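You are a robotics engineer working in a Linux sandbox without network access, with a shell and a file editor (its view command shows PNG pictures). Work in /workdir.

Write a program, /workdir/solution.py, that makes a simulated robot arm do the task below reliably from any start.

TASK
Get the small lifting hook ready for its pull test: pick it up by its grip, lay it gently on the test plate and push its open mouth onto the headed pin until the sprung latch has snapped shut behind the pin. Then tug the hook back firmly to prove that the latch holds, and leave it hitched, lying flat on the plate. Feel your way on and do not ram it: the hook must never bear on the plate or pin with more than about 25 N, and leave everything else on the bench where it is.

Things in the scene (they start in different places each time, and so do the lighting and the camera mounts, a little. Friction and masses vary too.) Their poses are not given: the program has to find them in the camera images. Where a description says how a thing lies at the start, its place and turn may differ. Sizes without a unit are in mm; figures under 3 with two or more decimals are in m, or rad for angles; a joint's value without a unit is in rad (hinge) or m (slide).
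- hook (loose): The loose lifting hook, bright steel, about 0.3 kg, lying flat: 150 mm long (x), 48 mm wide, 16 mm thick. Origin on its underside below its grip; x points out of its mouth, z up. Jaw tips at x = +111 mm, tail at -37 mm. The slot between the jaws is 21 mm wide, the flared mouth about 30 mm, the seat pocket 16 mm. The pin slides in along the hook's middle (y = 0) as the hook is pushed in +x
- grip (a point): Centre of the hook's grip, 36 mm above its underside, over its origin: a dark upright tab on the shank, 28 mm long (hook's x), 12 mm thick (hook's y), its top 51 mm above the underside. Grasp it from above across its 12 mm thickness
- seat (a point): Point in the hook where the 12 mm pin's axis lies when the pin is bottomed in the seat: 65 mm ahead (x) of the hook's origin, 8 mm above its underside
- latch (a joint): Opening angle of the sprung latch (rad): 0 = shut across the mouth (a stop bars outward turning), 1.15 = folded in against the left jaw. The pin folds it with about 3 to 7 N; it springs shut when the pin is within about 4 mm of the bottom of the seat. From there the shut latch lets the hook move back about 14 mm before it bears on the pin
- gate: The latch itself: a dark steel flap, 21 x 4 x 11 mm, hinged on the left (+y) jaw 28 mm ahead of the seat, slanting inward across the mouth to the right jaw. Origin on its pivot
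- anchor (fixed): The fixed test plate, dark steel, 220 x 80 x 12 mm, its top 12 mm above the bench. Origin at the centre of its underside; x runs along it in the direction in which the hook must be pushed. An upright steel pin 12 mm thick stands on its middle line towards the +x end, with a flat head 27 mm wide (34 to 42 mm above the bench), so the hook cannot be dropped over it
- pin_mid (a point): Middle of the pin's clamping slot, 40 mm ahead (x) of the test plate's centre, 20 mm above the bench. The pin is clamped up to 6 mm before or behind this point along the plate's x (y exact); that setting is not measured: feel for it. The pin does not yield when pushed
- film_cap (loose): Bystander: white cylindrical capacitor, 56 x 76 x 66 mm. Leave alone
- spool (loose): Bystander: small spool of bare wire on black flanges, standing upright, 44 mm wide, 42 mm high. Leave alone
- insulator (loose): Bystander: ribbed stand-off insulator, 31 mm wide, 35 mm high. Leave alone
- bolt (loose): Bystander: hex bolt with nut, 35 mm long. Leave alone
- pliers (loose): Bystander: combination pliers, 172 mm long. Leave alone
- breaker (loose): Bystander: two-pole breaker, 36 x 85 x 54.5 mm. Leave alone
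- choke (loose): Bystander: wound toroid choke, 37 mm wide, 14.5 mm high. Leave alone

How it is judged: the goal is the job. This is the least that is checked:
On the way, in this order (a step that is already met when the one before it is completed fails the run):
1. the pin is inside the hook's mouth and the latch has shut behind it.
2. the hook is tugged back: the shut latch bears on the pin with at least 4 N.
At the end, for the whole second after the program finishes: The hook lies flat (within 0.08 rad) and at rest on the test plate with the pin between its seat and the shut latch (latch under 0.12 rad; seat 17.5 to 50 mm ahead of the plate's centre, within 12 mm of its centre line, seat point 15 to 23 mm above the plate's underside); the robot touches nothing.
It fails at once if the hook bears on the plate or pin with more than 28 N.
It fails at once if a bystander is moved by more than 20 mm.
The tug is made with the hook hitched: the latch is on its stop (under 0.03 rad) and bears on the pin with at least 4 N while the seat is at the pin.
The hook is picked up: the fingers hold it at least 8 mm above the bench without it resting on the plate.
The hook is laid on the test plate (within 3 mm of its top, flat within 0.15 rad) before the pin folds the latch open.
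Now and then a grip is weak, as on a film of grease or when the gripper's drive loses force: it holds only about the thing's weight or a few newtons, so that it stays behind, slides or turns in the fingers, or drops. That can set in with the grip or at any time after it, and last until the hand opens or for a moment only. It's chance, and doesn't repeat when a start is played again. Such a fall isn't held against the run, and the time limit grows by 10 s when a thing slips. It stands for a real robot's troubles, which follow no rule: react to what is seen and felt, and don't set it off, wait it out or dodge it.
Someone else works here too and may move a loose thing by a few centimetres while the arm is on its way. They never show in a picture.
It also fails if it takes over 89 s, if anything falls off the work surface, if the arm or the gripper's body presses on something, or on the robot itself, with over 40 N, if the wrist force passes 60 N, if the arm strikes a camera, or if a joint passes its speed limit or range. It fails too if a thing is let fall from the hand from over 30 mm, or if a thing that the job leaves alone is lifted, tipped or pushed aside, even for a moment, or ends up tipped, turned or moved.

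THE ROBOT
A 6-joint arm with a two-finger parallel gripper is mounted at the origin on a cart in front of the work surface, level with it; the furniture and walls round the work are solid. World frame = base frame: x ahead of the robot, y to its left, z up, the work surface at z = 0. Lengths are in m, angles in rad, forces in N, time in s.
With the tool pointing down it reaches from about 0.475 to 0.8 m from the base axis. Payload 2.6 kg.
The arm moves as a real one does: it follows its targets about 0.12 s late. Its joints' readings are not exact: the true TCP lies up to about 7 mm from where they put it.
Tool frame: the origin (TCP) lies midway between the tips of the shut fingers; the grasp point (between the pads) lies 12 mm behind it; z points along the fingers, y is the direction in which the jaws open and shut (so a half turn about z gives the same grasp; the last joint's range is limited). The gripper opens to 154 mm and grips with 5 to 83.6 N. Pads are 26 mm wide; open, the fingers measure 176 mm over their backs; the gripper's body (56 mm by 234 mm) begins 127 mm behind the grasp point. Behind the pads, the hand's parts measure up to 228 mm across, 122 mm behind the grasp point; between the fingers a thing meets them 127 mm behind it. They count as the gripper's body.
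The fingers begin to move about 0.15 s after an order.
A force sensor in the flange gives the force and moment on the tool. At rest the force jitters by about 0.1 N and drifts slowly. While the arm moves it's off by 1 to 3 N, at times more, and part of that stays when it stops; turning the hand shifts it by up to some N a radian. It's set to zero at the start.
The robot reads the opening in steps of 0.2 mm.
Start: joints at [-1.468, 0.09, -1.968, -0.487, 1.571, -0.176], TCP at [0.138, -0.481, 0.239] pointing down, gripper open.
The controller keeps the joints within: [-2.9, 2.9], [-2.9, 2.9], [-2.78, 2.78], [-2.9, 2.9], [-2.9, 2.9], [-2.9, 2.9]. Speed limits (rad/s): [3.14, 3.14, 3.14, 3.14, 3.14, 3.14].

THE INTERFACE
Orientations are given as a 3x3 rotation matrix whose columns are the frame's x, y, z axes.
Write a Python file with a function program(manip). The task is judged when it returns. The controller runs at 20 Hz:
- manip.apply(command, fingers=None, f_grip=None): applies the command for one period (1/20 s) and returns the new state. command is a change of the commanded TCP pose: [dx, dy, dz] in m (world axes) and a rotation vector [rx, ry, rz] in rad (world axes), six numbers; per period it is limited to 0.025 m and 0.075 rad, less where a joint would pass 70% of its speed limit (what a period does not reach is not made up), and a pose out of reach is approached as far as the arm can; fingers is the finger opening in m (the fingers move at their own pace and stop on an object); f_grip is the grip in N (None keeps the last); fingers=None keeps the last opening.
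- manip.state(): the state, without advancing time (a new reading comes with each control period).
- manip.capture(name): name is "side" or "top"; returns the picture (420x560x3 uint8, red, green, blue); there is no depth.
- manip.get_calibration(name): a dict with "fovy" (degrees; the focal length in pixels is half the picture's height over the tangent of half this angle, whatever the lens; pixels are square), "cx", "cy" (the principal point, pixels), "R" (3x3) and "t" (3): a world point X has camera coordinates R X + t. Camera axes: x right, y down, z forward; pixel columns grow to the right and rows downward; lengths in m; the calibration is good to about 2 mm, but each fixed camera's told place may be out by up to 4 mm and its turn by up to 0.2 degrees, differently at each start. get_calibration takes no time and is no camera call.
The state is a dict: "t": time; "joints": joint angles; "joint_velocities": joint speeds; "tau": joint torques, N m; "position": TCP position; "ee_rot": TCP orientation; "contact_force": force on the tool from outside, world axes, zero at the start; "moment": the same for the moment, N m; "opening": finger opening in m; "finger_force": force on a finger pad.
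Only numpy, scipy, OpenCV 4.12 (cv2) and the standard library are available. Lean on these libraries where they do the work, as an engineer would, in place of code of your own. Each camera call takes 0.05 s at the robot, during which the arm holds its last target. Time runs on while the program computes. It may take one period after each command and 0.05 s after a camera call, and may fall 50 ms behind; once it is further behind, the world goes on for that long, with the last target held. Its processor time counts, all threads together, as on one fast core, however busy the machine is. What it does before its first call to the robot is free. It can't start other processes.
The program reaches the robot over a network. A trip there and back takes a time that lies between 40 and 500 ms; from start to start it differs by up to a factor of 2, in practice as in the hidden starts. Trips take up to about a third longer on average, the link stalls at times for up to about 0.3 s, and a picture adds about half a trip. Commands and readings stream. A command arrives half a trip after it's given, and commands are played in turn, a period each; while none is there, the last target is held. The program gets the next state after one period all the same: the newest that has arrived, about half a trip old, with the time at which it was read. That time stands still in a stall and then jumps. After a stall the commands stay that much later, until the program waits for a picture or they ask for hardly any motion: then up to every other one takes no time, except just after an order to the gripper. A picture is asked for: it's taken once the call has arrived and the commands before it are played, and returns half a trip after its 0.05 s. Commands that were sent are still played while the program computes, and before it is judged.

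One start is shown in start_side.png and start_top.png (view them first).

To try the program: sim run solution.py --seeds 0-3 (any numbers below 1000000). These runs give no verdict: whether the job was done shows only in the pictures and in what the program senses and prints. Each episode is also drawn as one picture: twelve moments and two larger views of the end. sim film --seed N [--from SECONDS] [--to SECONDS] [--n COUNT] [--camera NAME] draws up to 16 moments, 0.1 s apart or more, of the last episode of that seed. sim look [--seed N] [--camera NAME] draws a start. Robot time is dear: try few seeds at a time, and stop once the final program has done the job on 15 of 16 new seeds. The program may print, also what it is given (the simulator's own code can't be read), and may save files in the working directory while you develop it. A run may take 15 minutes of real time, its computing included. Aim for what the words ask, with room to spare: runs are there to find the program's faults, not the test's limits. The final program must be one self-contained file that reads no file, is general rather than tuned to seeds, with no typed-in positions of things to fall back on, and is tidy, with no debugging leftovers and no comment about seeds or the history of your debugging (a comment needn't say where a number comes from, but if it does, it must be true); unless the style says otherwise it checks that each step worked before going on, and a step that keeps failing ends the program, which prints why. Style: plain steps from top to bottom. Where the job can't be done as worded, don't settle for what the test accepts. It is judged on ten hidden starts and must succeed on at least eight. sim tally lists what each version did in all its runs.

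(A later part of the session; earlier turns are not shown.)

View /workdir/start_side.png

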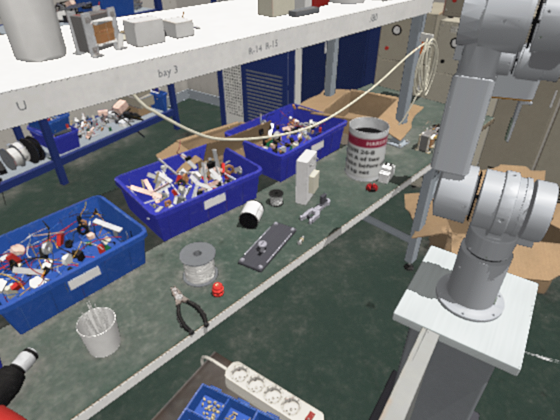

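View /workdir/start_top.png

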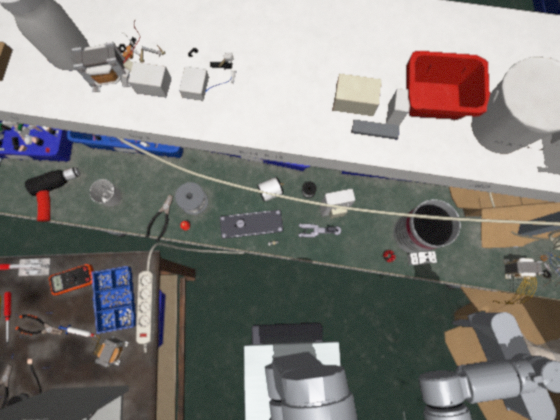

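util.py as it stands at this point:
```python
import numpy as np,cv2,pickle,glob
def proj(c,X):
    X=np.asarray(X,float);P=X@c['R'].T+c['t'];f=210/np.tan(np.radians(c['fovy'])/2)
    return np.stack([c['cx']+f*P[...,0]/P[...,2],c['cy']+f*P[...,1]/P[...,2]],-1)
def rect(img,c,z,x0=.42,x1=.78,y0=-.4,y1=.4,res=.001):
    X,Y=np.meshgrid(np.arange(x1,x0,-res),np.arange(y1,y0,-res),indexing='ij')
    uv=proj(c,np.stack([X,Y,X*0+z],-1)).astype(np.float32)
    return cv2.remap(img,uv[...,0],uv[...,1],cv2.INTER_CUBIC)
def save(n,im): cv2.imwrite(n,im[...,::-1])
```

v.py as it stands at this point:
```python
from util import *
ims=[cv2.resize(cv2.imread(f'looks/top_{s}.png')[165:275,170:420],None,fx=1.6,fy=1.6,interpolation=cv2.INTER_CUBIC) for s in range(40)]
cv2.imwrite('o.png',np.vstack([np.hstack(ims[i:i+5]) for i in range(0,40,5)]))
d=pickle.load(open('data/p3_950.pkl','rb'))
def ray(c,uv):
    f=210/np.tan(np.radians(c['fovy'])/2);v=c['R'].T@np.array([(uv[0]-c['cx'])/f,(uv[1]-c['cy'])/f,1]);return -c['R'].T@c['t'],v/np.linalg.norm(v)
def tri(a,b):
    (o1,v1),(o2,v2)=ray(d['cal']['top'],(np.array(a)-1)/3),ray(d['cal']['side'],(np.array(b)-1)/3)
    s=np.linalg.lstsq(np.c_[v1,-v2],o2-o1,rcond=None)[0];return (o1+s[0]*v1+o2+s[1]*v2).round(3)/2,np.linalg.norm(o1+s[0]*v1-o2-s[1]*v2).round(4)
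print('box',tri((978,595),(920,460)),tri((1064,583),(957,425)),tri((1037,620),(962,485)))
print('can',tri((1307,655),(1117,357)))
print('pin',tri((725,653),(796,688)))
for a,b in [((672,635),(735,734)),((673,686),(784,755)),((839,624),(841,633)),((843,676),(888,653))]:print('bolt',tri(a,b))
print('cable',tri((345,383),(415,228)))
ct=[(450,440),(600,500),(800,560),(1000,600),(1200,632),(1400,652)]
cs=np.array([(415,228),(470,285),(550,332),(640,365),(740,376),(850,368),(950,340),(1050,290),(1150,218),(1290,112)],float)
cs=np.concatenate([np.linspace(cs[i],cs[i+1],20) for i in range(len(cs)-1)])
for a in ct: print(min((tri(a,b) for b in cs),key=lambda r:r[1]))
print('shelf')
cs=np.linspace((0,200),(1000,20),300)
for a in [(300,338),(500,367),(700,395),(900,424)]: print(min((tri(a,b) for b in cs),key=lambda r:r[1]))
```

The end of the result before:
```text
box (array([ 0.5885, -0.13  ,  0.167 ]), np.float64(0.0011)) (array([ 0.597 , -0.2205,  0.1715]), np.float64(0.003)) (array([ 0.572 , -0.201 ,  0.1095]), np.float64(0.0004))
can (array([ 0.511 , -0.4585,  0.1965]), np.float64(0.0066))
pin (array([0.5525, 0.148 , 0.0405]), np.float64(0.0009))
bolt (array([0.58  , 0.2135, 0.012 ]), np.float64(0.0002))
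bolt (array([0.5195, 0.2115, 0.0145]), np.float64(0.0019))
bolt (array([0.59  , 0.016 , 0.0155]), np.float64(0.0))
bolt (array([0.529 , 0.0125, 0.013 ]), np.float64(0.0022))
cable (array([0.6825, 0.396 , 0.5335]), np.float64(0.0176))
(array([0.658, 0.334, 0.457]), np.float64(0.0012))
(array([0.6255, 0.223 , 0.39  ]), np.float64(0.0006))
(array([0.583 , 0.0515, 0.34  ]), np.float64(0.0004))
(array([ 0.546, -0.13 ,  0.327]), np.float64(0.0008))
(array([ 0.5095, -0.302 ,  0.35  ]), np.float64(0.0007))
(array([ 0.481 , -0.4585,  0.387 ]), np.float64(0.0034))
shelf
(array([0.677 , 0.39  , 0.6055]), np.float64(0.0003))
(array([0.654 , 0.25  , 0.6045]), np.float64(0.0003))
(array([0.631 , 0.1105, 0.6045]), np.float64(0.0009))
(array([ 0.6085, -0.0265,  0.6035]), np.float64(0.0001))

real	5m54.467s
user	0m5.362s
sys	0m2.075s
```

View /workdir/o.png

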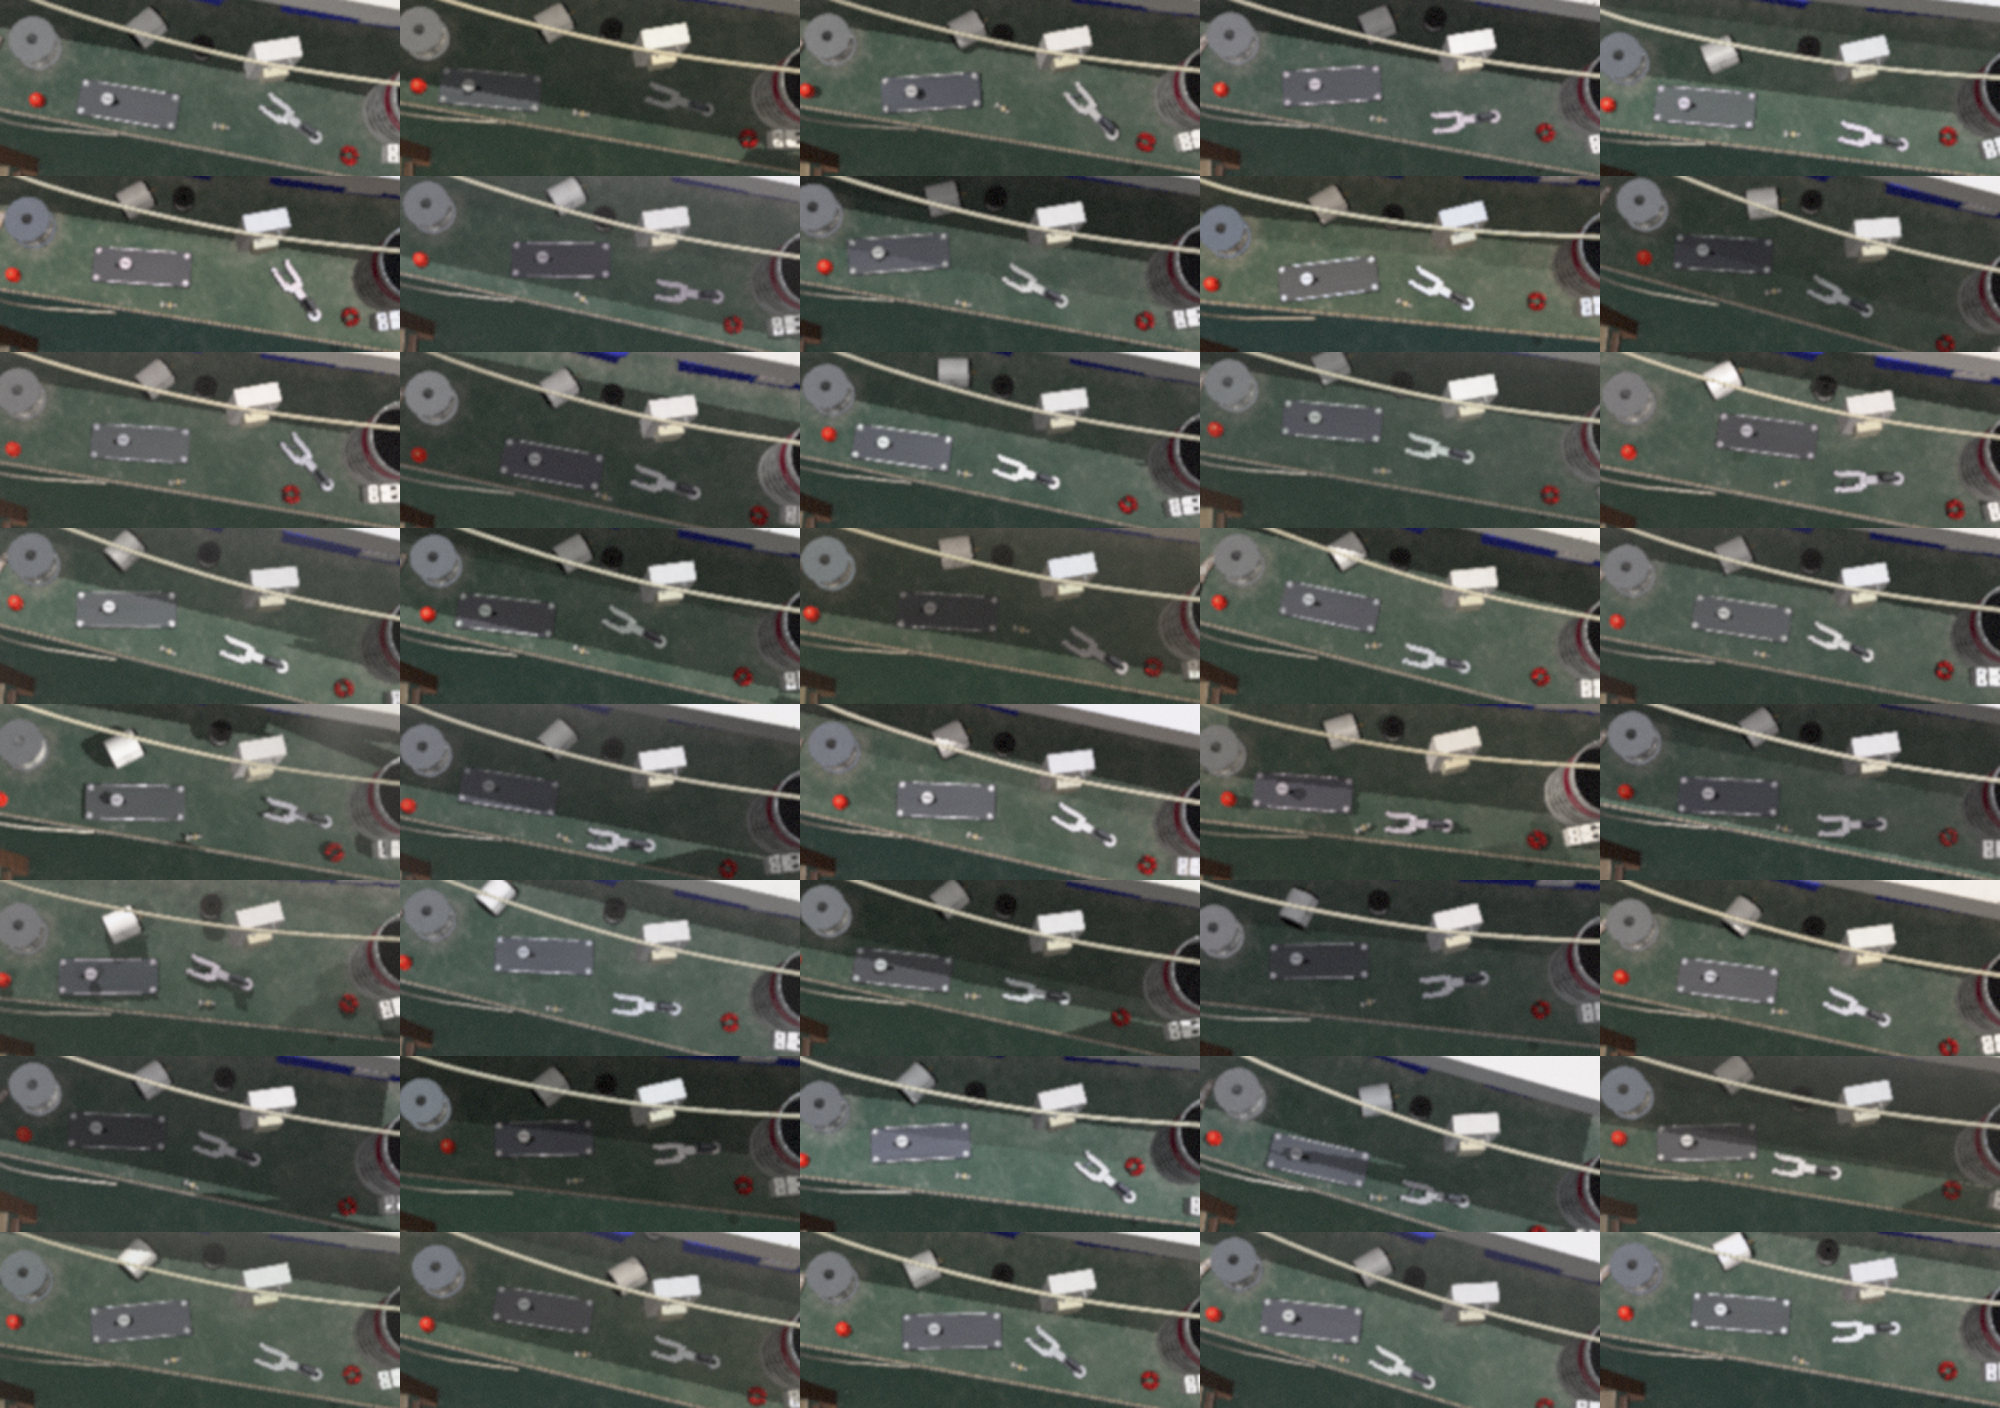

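```bash
cd /workdir; cat > avg.py <<'E'
from util import *
from scipy.optimize import minimize
d=pickle.load(open('data/p3_950.pkl','rb'));c=d['cal']['top']
def hookT(res,half):
    n=int(2*half/res);k=8
    im=np.zeros((n*k,n*k),np.float32)
    P=lambda p:tuple(int(round(((v+half)/res)*k)) for v in (p[0]-37,p[1]))
    w=lambda v:int(v/res*k)
    for s in(1,-1):
        for a,b in[((107,19*s),(92,15*s)),((92,15*s),(62,15*s)),((62,15*s),(50,0))]:cv2.line(im,P(a),P(b),1,w(10))
    cv2.line(im,P((50,0)),P((20,0)),1,w(16));cv2.circle(im,P((-22,0)),w(11),1,w(7))
    return cv2.resize(im,(n,n),interpolation=cv2.INTER_AREA)
def plateT(res,half):
    n=int(2*half/res);k=8
    im=np.zeros((n*k,n*k),np.float32)
    P=lambda p:tuple(int(round(((v+half)/res)*k)) for v in p);w=lambda v:int(v/res*k)
    for a in(1,-1):
        for b in(1,-1):cv2.circle(im,P((100*a,30*b)),w(7),1,-1)
        cv2.line(im,P((-80,36*a)),P((80,36*a)),.6,w(4))
    cv2.circle(im,P((43,0)),w(13),1,-1)
    return cv2.resize(im,(n,n),interpolation=cv2.INTER_AREA)
def patch(img,x,y,th,z,half,res,sc=1):
    g=(np.arange(-half,half,res)+res/2)/1000*sc;U,V=np.meshgrid(g,g)
    X=np.stack([x+U*np.cos(th)-V*np.sin(th),y+U*np.sin(th)+V*np.cos(th),U*0+z],-1)
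    uv=proj(c,X).astype(np.float32);return cv2.remap(img,uv[...,0],uv[...,1],cv2.INTER_CUBIC)
hp=lambda a,s:a-cv2.GaussianBlur(a,(0,0),s)
out=[]
for T,half,z in((hookT,90,.016),(plateT,130,.012)):
    acc=[];poses=[]
    for s in range(40):
        img=cv2.imread(f'looks/top_{s}.png')[...,::-1].astype(np.float32);L=np.log(img.mean(2)+5)
        big=hp(patch(L,.55,0,0,z,500,2.5),5);t=hp(cv2.GaussianBlur(T(2.5,half),(0,0),1),5);n=len(t);best=(-1,)
        for a in range(30,130,4):
            tr=cv2.warpAffine(t,cv2.getRotationMatrix2D(((n-1)/2,)*2,-a,1),(n,n))
            r=cv2.matchTemplate(big,tr,cv2.TM_CCOEFF_NORMED);_,m,_,l=cv2.minMaxLoc(r)
            if m>best[0]:best=(m,.05+(l[0]+n/2)*.0025,-.5+(l[1]+n/2)*.0025,np.radians(a))
        f=lambda p:-np.corrcoef(hp(patch(L,p[0]/1e3,p[1]/1e3,p[2]/100,z,half,2.5),5).ravel(),t.ravel())[0,1]
        p0=np.array([best[1]*1e3,best[2]*1e3,best[3]*100])
        r=minimize(f,p0,method='Nelder-Mead',options=dict(initial_simplex=p0+np.r_[np.zeros((1,3)),2*np.eye(3)],xatol=.05))
        p=r.x;poses.append([*p,-r.fun]);acc.append(patch(img,p[0]/1e3,p[1]/1e3,p[2]/100,z,half,.25 if half<100 else 130/360))
    print(np.array(poses).round(2).T.tolist())
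    a=np.mean([x/x.mean() for x,p in zip(acc,poses) if p[3]>np.median(np.array(poses)[:,3])-.1],0);a=a+1.0*hp(a,14);out.append(np.clip(a/a.max()*255,0,255).astype(np.uint8)[:720,:720])
o=np.hstack(out).copy()
for x in range(-40,130,20): cv2.putText(o,str(x),(int((x-37+90)*4)-8,200),0,.4,(255,255,0));cv2.line(o,(int((x-37+90)*4),205),(int((x-37+90)*4),225),(255,255,0))
save('o.png',cv2.resize(o,None,fx=1.3,fy=1.3))
E
python3 avg.py; python3 -c "
import cv2,numpy as np
ims=[cv2.resize(cv2.imread(f'looks/side_{s}.png')[160:280,220:400],None,fx=2.7,fy=2.7,interpolation=cv2.INTER_CUBIC) for s in range(4,20)]
cv2.imwrite('o2.png',np.vstack([np.hstack(ims[i:i+4]) for i in range(0,16,4)]))"
```

View /workdir/o.png

View /workdir/o2.png

```text
[[471.28, 513.2, 487.79, 474.93, 433.2, 481.32, 478.41, 491.42, 485.84, 468.17, 489.8, 445.61, 469.95, 520.6, 456.01, 454.74, 515.07, 461.71, 446.5, 482.62, 490.78, 436.13, 466.3, 475.24, 472.05, 530.03, 460.43, 488.34, 511.4, 453.26, 529.37, 528.23, 465.33, 430.71, 492.05, 445.19, 466.65, 468.27, 436.29, 522.11], [-236.74, -213.04, -238.69, -180.86, -195.63, -250.56, -231.76, -116.46, -129.27, -126.04, -274.19, -180.18, -94.69, -126.24, -186.46, -155.29, -114.69, -245.9, -115.72, -128.29, -251.51, -82.44, -221.36, -77.63, -150.53, -82.88, -138.19, -117.5, -157.61, -161.29, -98.46, -227.83, -269.21, -112.11, -52.4, -229.51, -224.01, -161.31, -43.02, -182.15], [93.06, 126.16, 70.82, 168.86, 135.58, 58.04, 143.77, 106.86, 106.32, 111.3, 68.63, 126.53, 124.45, 133.13, 161.68, 120.92, 108.03, 101.87, 133.07, 113.02, 131.49, 144.89, 105.76, 150.02, 160.17, 121.16, 147.86, 139.15, 172.65, 116.85, 123.24, 167.41, 86.77, 137.81, 140.33, 120.28, 129.19, 88.11, 109.56, 163.08], [0.68, 0.62, 0.68, 0.73, 0.66, 0.65, 0.75, 0.72, 0.72, 0.72, 0.63, 0.7, 0.71, 0.77, 0.71, 0.66, 0.68, 0.62, 0.7, 0.75, 0.68, 0.65, 0.73, 0.68, 0.65, 0.74, 0.72, 0.67, 0.67, 0.74, 0.65, 0.58, 0.65, 0.62, 0.71, 0.7, 0.71, 0.66, 0.71, 0.74]]
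[[514.49, 548.91, 540.94, 555.46, 509.46, 543.52, 558.94, 575.2, 517.7, 573.33, 542.55, 495.46, 535.35, 592.82, 558.36, 565.87, 553.87, 559.46, 572.3, 544.58, 526.74, 552.6, 530.93, 550.44, 540.42, 531.99, 578.03, 548.27, 566.33, 521.64, 579.44, 562.38, 553.66, 515.12, 555.08, 547.49, 572.65, 525.65, 549.82, 564.9], [122.68, 206.78, 116.23, 112.02, 173.68, 89.61, 48.5, 187.91, 122.97, 133.27, 93.5, 68.47, 179.12, 112.04, 36.04, 124.33, 172.17, 77.22, 119.73, 90.88, 104.95, 164.93, 81.85, 178.04, 121.63, 164.55, 87.26, 179.64, 143.82, 122.0, 147.18, 87.48, 137.91, 144.98, 169.02, 92.64, 88.57, 68.18, 161.74, 94.66], [138.83, 146.29, 161.54, 161.72, 147.16, 148.9, 153.84, 162.22, 167.06, 149.64, 149.48, 137.69, 140.9, 146.86, 142.52, 154.87, 143.49, 149.76, 134.26, 140.67, 153.66, 139.34, 151.39, 148.2, 150.22, 155.79, 150.86, 143.32, 156.67, 143.03, 151.64, 157.39, 161.35, 133.21, 157.28, 164.82, 139.95, 157.62, 144.32, 147.55], [0.54, 0.45, 0.5, 0.39, 0.48, 0.37, 0.46, 0.4, 0.53, 0.5, 0.38, 0.65, 0.6, 0.41, 0.52, 0.4, 0.52, 0.39, 0.38, 0.39, 0.49, 0.4, 0.47, 0.52, 0.53, 0.53, 0.51, 0.54, 0.38, 0.44, 0.44, 0.4, 0.33, 0.42, 0.48, 0.44, 0.42, 0.37, 0.45, 0.55]]
```

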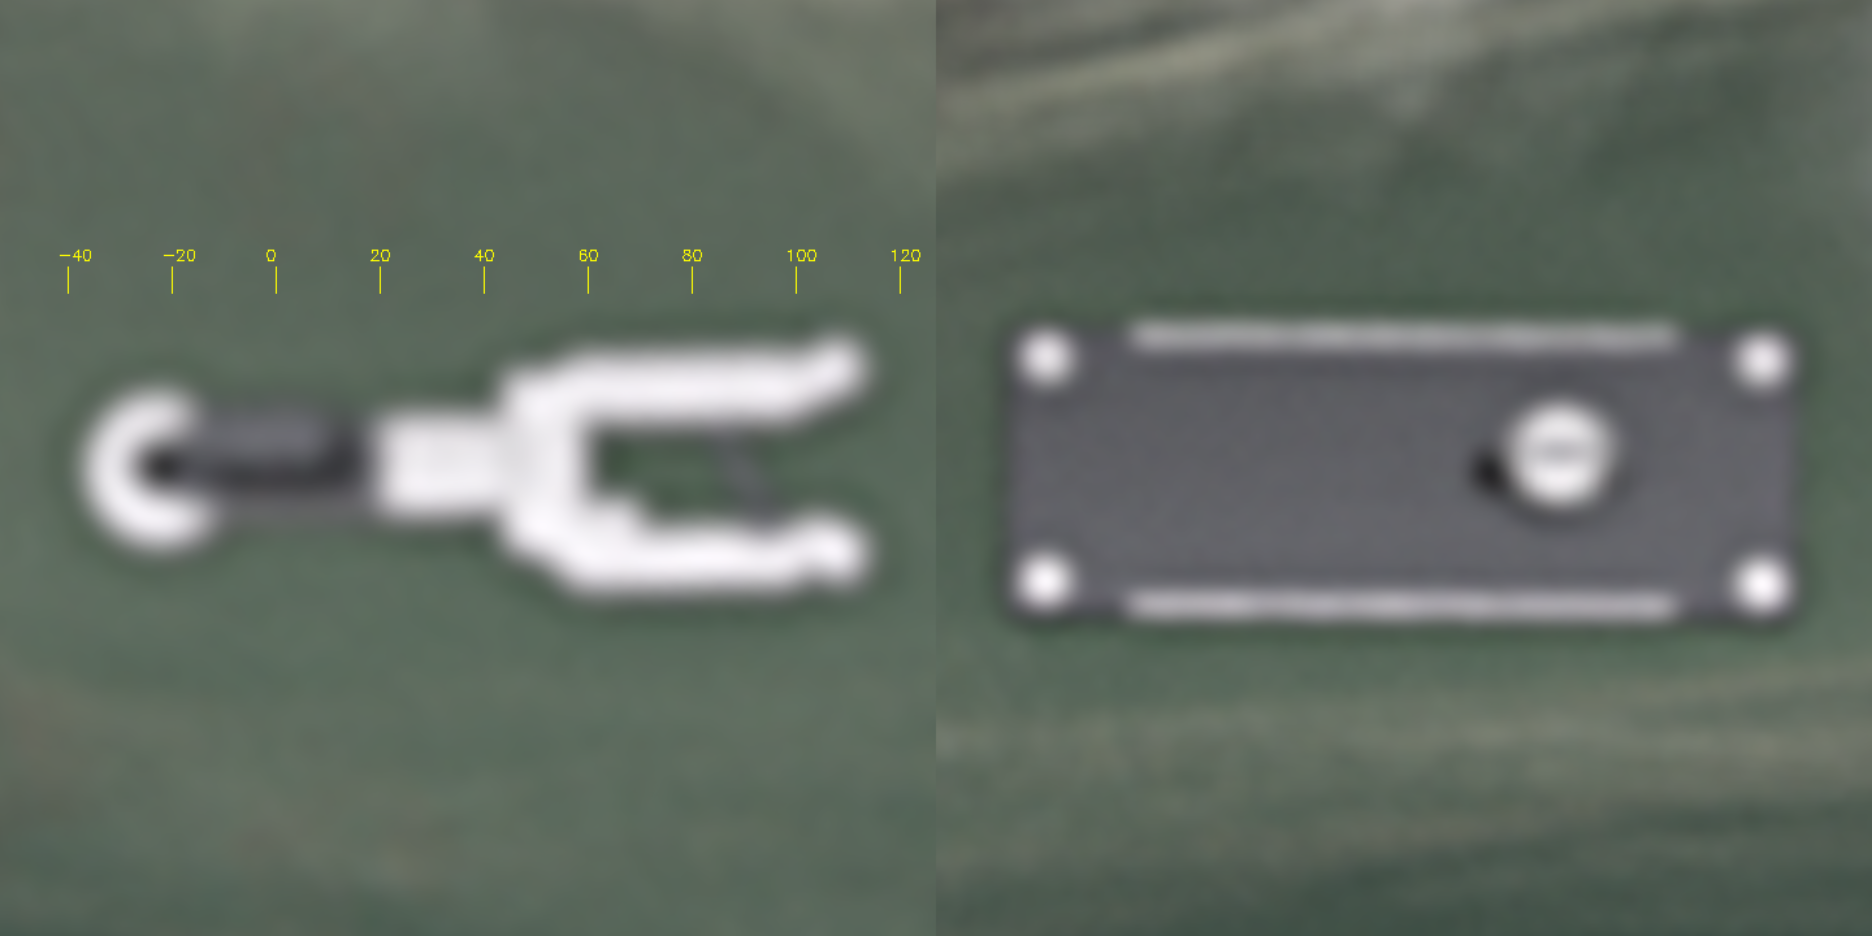

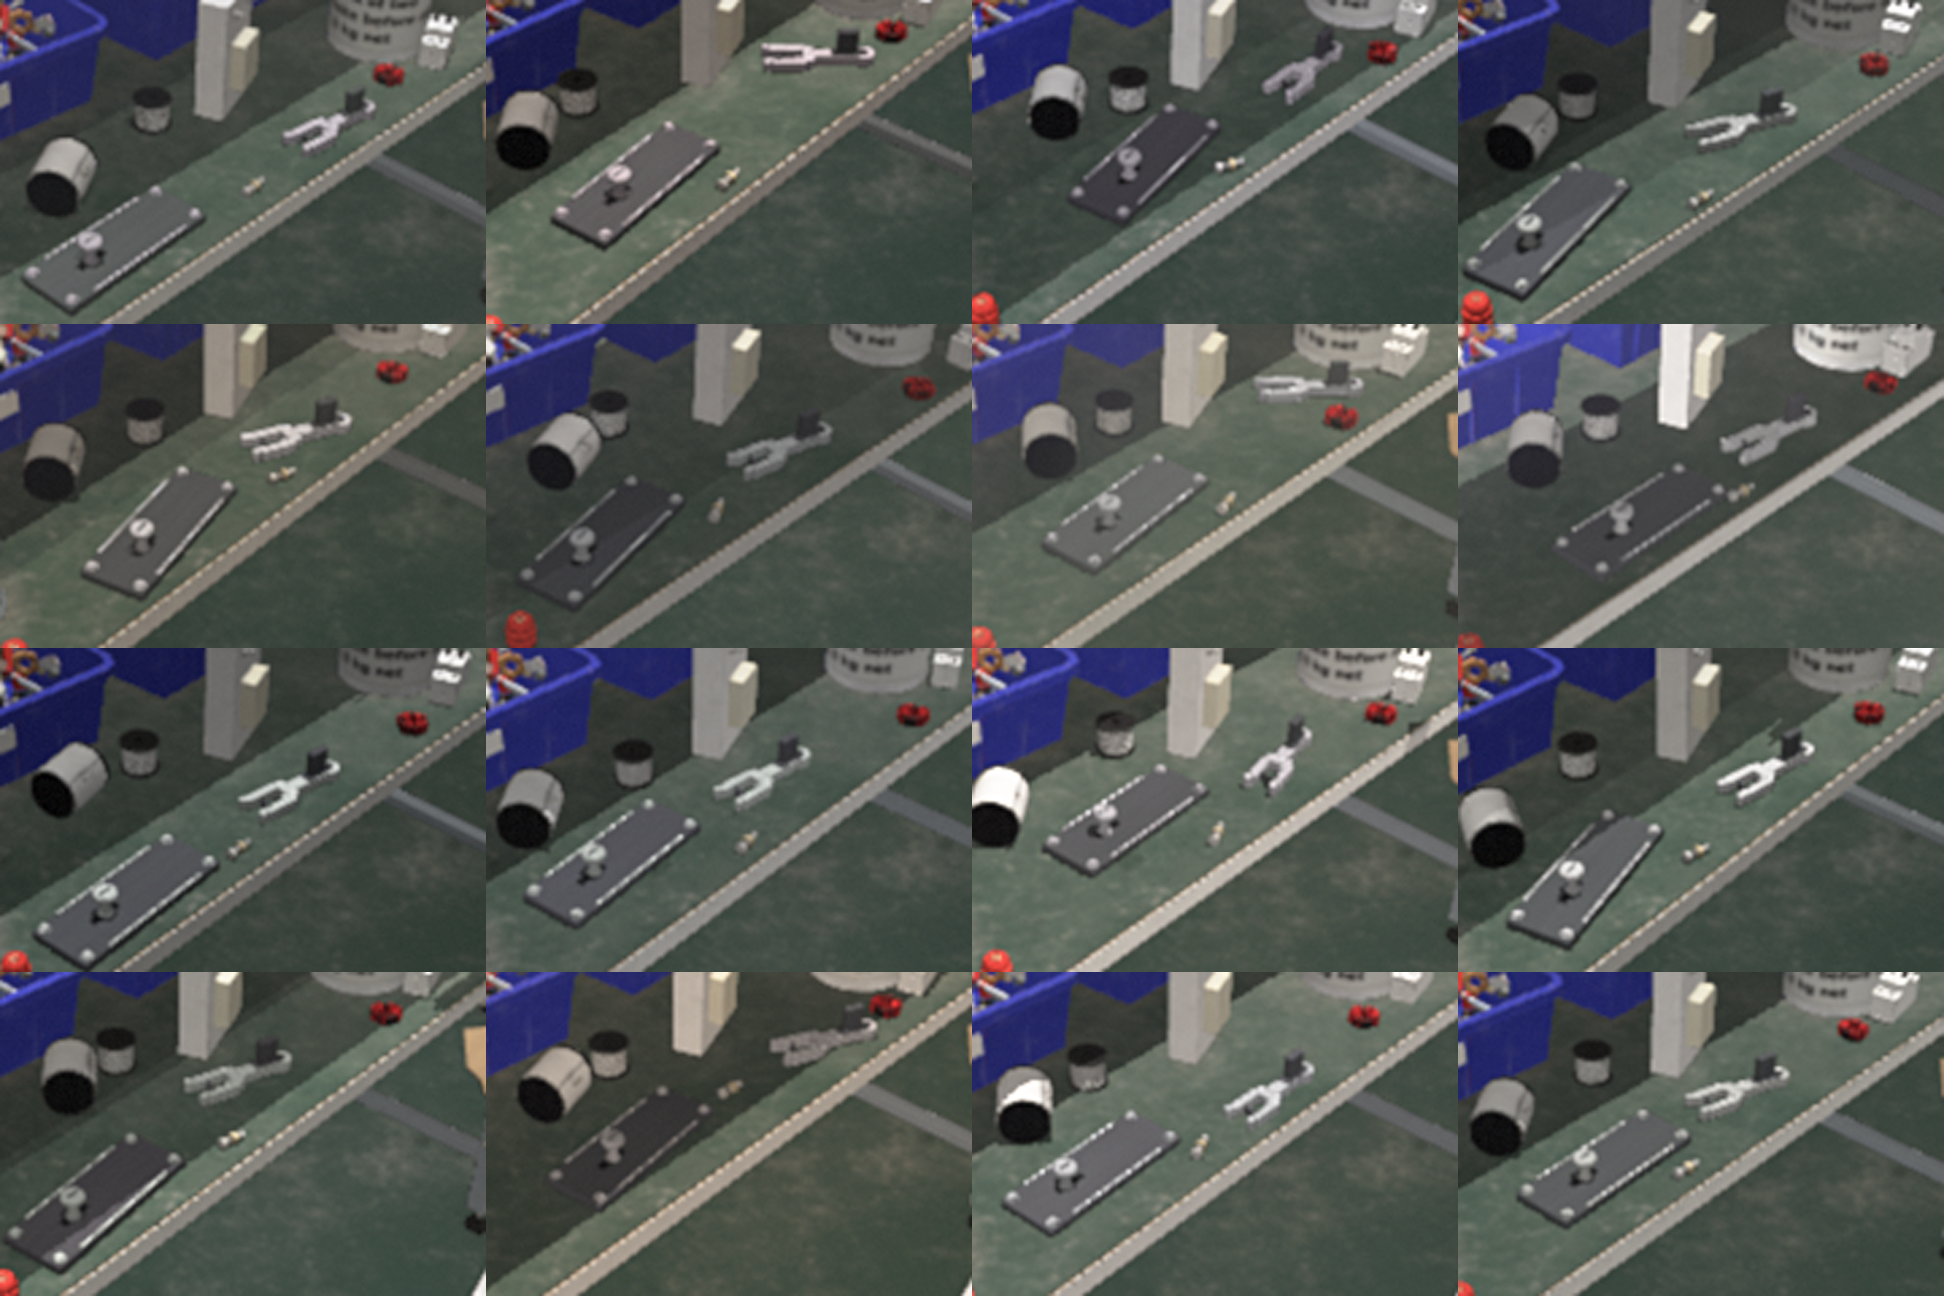

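```bash
cd /workdir; cat > vis.py <<'E'
import cv2
import numpy as np
from scipy.spatial.transform import Rotation

cv2.setNumThreads(1)
MM = 1e-3


def disc(x, y, r):
    a = np.linspace(0, 2 * np.pi, 16, endpoint=False)
    return np.c_[x + r * np.cos(a), y + r * np.sin(a)]


def box(x0, x1, y0, y1):
    return np.array([(x0, y0), (x1, y0), (x1, y1), (x0, y1)], float)


# A model is a list of upright prisms, drawn in order:
# (outline anticlockwise, bottom, top, shade of the top, shade of the sides), in mm.
FORK = np.array([(19, -10), (44, -10), (44, -17), (56, -21.5), (99, -21.5), (108, -25), (112, -17),
                 (99, -9), (59.5, -9), (59.5, 8), (69, 8), (71, 12.5), (98, 12.5), (103, 10.5), (112, 14),
                 (109, 22), (100, 21), (98, 23.5), (56, 23.5), (44, 15), (44, 10), (19, 10)])
HOOK = [(disc(-22, 0, 15), 0, 16, 1, 2), (disc(-22, 0, 6), 16, 16, 3, 3), (box(-14, 19, -10, 10), 0, 16, 3, 2),
        (FORK, 0, 16, 1, 2), (box(-14, 14, -6, 6), 16, 51, 3, 4)]
PLATE = ([(box(-110, 110, -40, 40), 0, 12, 3, 4)]
         + [(box(-76, 76, y - 2, y + 2), 12, 12, 2, 2) for y in (-37, 37)]
         + [(disc(x, y, 6.5), 12, 15, 1, 1) for x in (-99.5, 99.5) for y in (-31, 31)])
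PIN = [(disc(0, 0, 6), 12, 34, 2, 2), (disc(0, 0, 13.5), 34, 42, 1, 2)]


def turn(yaw):
    c, s = np.cos(yaw), np.sin(yaw)
    return np.array([[c, -s, 0], [s, c, 0], [0, 0, 1]])


class View:
    def __init__(self, image, cal):
        self.R, self.t = np.array(cal["R"]), np.array(cal["t"])
        self.eye = -self.R.T @ self.t
        self.focal = image.shape[0] / 2 / np.tan(np.radians(cal["fovy"]) / 2)
        self.centre = np.array([cal["cx"], cal["cy"]])
        self.grey = image.astype(np.float32).mean(2)

    def project(self, points):
        p = points @ self.R.T + self.t
        return self.centre + self.focal * p[..., :2] / p[..., 2:]


def draw(view, model, pose, corner, size, k=6):
    R, origin = turn(pose[3]), np.asarray(pose[:3])
    eye = (view.eye - origin) @ R / MM
    shades = np.zeros((size[1] * k, size[0] * k), np.uint8)
    for outline, z0, z1, top, side in model:
        n = len(outline)
        corners = np.c_[np.tile(outline, (2, 1)), np.repeat([z0, z1], n)]
        uv = view.project(corners * MM @ R.T + origin)
        uv = np.round(((uv - corner + 0.5) * k - 0.5) * 16).astype(np.int32)
        if z1 > z0:
            for i in range(n):
                j = (i + 1) % n
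                cv2.fillConvexPoly(shades, uv[[i, j, j + n, i + n]], side, shift=4)
        cv2.fillPoly(shades, [uv[n:]], top, shift=4)
    return np.stack([cv2.GaussianBlur(cv2.resize((shades == s).astype(np.float32), size, interpolation=cv2.INTER_AREA), (0, 0), 0.8)
                     for s in range(1, 5)])
E
cat > exp1.py <<'E'
import numpy as np, cv2, pickle, os
from scipy.spatial.transform import Rotation as Rot
from scipy.optimize import minimize
cv2.setNumThreads(1)
def proj(c,X):
    X=np.asarray(X,float);P=X@c['R'].T+c['t'];f=210/np.tan(np.radians(c['fovy'])/2)
    return np.stack([c['cx']+f*P[...,0]/P[...,2],c['cy']+f*P[...,1]/P[...,2]],-1)
E
sed -n '/^def hookT/,/^hp=/p' avg.py | sed 's/def patch(img,/def patch(c,img,/' >> exp1.py
cat >> exp1.py <<'E'
def find(img,c,T,half,z):
    L=np.log(img.astype(np.float32).mean(2)+5)
    big=hp(patch(c,L,.55,0,0,z,500,2.5),5);t=hp(cv2.GaussianBlur(T(2.5,half),(0,0),1),5);n=len(t);best=(-1,)
    for a in range(30,130,4):
        tr=cv2.warpAffine(t,cv2.getRotationMatrix2D(((n-1)/2,)*2,-a,1),(n,n))
        r=cv2.matchTemplate(big,tr,cv2.TM_CCOEFF_NORMED);_,m,_,l=cv2.minMaxLoc(r)
        if m>best[0]:best=(m,.05+(l[0]+n/2)*.0025,-.5+(l[1]+n/2)*.0025,np.radians(a))
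    f=lambda p:-np.corrcoef(hp(patch(c,L,p[0]/1e3,p[1]/1e3,p[2]/100,z,half,2.5),5).ravel(),t.ravel())[0,1]
    p0=np.array([best[1]*1e3,best[2]*1e3,best[3]*100])
    return minimize(f,p0,method='Nelder-Mead',options=dict(initial_simplex=p0+np.r_[np.zeros((1,3)),2*np.eye(3)],xatol=.05)).x/[1e3,1e3,100]
def down(yaw): return Rot.from_euler('z',yaw)*Rot.from_euler('x',np.pi)
def program(m):
    cal={n:m.get_calibration(n) for n in('top','side')};log=[];pics=[]
    s=m.state();C={'p':s['position'].copy(),'R':Rot.from_matrix(s['ee_rot']),'tag':''}
    def step(dp=np.zeros(3),dr=np.zeros(3),**k):
        s=m.apply(np.r_[dp,dr],**k);C['p']=C['p']+dp;C['R']=Rot.from_rotvec(dr)*C['R'];log.append(dict(s,cmd=C['p'].copy(),cR=C['R'].as_matrix(),tag=C['tag']));return s
    def wait(n,**k):
        for _ in range(n):s=step(**k)
        return s
    def move(p,R=None,v=.2,**k):
        dp=np.array(p)-C['p'];dr=np.zeros(3) if R is None else (R*C['R'].inv()).as_rotvec()
        n=max(4,int(max(np.linalg.norm(dp)/v,np.linalg.norm(dr)/.8)*20*1.5));u=np.linspace(0,1,n+1)
        for w in np.diff(3*u*u-2*u**3):
            s=step(dp*w,dr*w,**k)
            if np.linalg.norm(s['contact_force'])>20: raise RuntimeError('hit')
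    def look(tag):
        wait(6);d={n:m.capture(n) for n in cal};s=wait(1);pics.append((tag,d,s))
        print(tag,round(s['t'],1),s['position'].round(4),(s['position']-C['p']).round(4),(Rot.from_matrix(s['ee_rot'])*C['R'].inv()).as_rotvec().round(4),s['contact_force'].round(1),s['moment'].round(2),s['opening'],s['finger_force'],s['joints'].round(2));C['tag']=tag;return d
    try:
        d=look('start');h=find(d['top'],cal['top'],hookT,90,.016);p=find(d['top'],cal['top'],plateT,130,.012)
        u=lambda a:np.array([np.cos(a),np.sin(a),0]);g=np.r_[h[:2],0]-.037*u(h[2]);print(g,h,p)
        move([.34,-.37,.14],fingers=.05);move(g+[0,0,.085],down(h[2]-np.pi));look('hover')
        move(g+[0,0,.032],v=.05);look('low')
        wait(20,fingers=0,f_grip=50);look('shut')
        move(C['p']+[0,0,.035],v=.05);look('lift')
        q=np.r_[p[:2],0]-.095*u(p[2]);move(q+[0,0,C['p'][2]],down(p[2]-np.pi),v=.15);f0=wait(10)['contact_force'];look('over')
        move(C['p']-[0,0,.012],v=.05)
        for i in range(150):
            s=step(np.array([0,0,-.00015]))
            if s['contact_force'][2]-f0[2]>5:break
        look('laid');move(C['p']+[0,0,.002],v=.01);f0=wait(10)['contact_force'];look('eased')
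        for i in range(330):
            s=step(u(p[2])*(.0005 if i<40 else .0002))
            if np.linalg.norm(s['contact_force']-f0)>12:break
        look('pushed')
        for i in range(130):
            s=step(-u(p[2])*.0002)
            if i>30 and np.linalg.norm(s['contact_force']-f0)>8:break
        look('tug');move(C['p']+u(p[2])*.004,v=.02);wait(15,fingers=.05);move(C['p']+[0,0,.05],v=.08);look('end')
    finally:
        pickle.dump(dict(cal=cal,log=log,pics=pics,h=h,p=p),open('/workdir/data/e%d.pkl'%os.getpid(),'wb'));print(os.getpid())
E
sim run exp1.py --seeds 3
```

```text
seed 3: ran (59.23 s, 0.15 s of it while the program computed)
  peaks (forces smoothed over 0.04 s; joint_speed as a share of its limit): {'wrist_N': 2.25, 'joint_speed': 0.17}; upsets: ['hook was moved 25 mm at 3.1 s']
  printed:
    start 1.1 [ 0.1374 -0.4786  0.2351] [-0.     -0.0002  0.0002] [-0.0004  0.     -0.0001] [-0.5 -0.  -0.4] [ 0.01  0.02 -0.01] 0.15434399999999998 0.0 [-1.47  0.09 -1.97 -0.48  1.57 -0.18]
    [ 0.47938144 -0.21778839  0.        ] [ 0.47503731 -0.18104429  1.68847663] [0.55547286 0.11196555 1.61660221]
    hover 6.0 [ 0.4795 -0.2203  0.0887] [ 0.0001 -0.0025  0.0037] [-0.011   0.0005 -0.0005] [ 0.2 -0.2 -0.7] [ 0.04  0.04 -0.  ] 0.049914 0.0 [-0.59  0.47 -2.14 -1.04  1.56  0.86]
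    low 8.8 [ 0.4798 -0.2197  0.0357] [ 0.0004 -0.002   0.0037] [-0.0111  0.0004  0.0007] [ 0.  -0.3 -0.6] [0.03 0.03 0.  ] 0.049914 0.0 [-0.59  0.62 -2.17 -1.23  1.56  0.86]
    shut 11.1 [ 0.4796 -0.2196  0.0351] [ 0.0002 -0.0018  0.0031] [-0.0105  0.0013  0.0007] [ 0.  -0.1 -0.5] [ 0.04  0.04 -0.01] 0.000531 0.0 [-0.59  0.62 -2.17 -1.23  1.56  0.86]
    lift 13.4 [ 0.4794 -0.2203  0.0704] [-0.     -0.0025  0.0034] [-0.0107  0.001  -0.0007] [-0.5 -0.1 -1. ] [0.04 0.05 0.  ] 0.000531 0.0 [-0.59  0.52 -2.15 -1.1   1.56  0.86]
    over 17.7 [0.56   0.0148 0.0706] [ 0.0002 -0.0023  0.0036] [-0.0107  0.0015 -0.0001] [-0.4 -0.7 -0.5] [ 0.02  0.04 -0.01] 0.000531 0.0 [-0.12  0.57 -2.03 -1.02  1.56  1.4 ]
    laid 26.7 [0.56   0.0148 0.0361] [ 0.0002 -0.0023  0.0036] [-0.0107  0.0015 -0.0001] [-0.1 -0.1 -0.4] [ 0.03  0.03 -0.  ] 0.000531 0.0 [-0.12  0.66 -2.04 -1.13  1.56  1.4 ]
    eased 28.9 [0.5596 0.0149 0.0378] [-0.0002 -0.0022  0.0033] [-0.0106  0.0022 -0.0001] [ 0.  -0.7 -0.5] [0.03 0.03 0.01] 0.000531 0.0 [-0.12  0.65 -2.04 -1.13  1.56  1.4 ]
    pushed 46.6 [0.5565 0.0928 0.0381] [ 0.0002 -0.0022  0.0036] [-0.0106  0.0013 -0.0001] [-0.1 -0.6 -0.5] [0.04 0.04 0.01] 0.000531 0.0 [ 0.01  0.66 -2.03 -1.11  1.56  1.54]
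    tug 54.4 [0.5576 0.0668 0.038 ] [ 0.0002 -0.0022  0.0035] [-0.0106  0.0013 -0.0001] [ 0.1 -0.3 -0.1] [ 0.02  0.03 -0.  ] 0.000531 0.0 [-0.03  0.66 -2.04 -1.12  1.56  1.49]
    end 57.6 [0.5577 0.0706 0.0881] [ 0.0004 -0.0024  0.0036] [-0.0114  0.0013 -0.    ] [ 0.3 -0.5 -0.6] [0.02 0.03 0.01] 0.049914 0.0 [-0.02  0.53 -2.   -0.96  1.56  1.5 ]
    2045
seed 3 drawn, picture: /workdir/pics/film_5_3.png
1 run
```

```bash
cd /workdir; cat > show.py <<'E'
import sys
from util import *
d=pickle.load(open(sys.argv[1],'rb'));tags=sys.argv[2:]
P=[p for p in d['pics'] if p[0] in tags]
z=lambda a:cv2.resize(a,None,fx=3,fy=3,interpolation=cv2.INTER_CUBIC)
save('o.png',np.vstack([np.hstack([z(p[1]['top'][150:290,180:420]),z(p[1]['side'][140:280,200:440])]) for p in P]))
E
python3 show.py data/e2045.pkl hover low over pushed
```

View /workdir/o.png

View /workdir/pics/film_5_3.png

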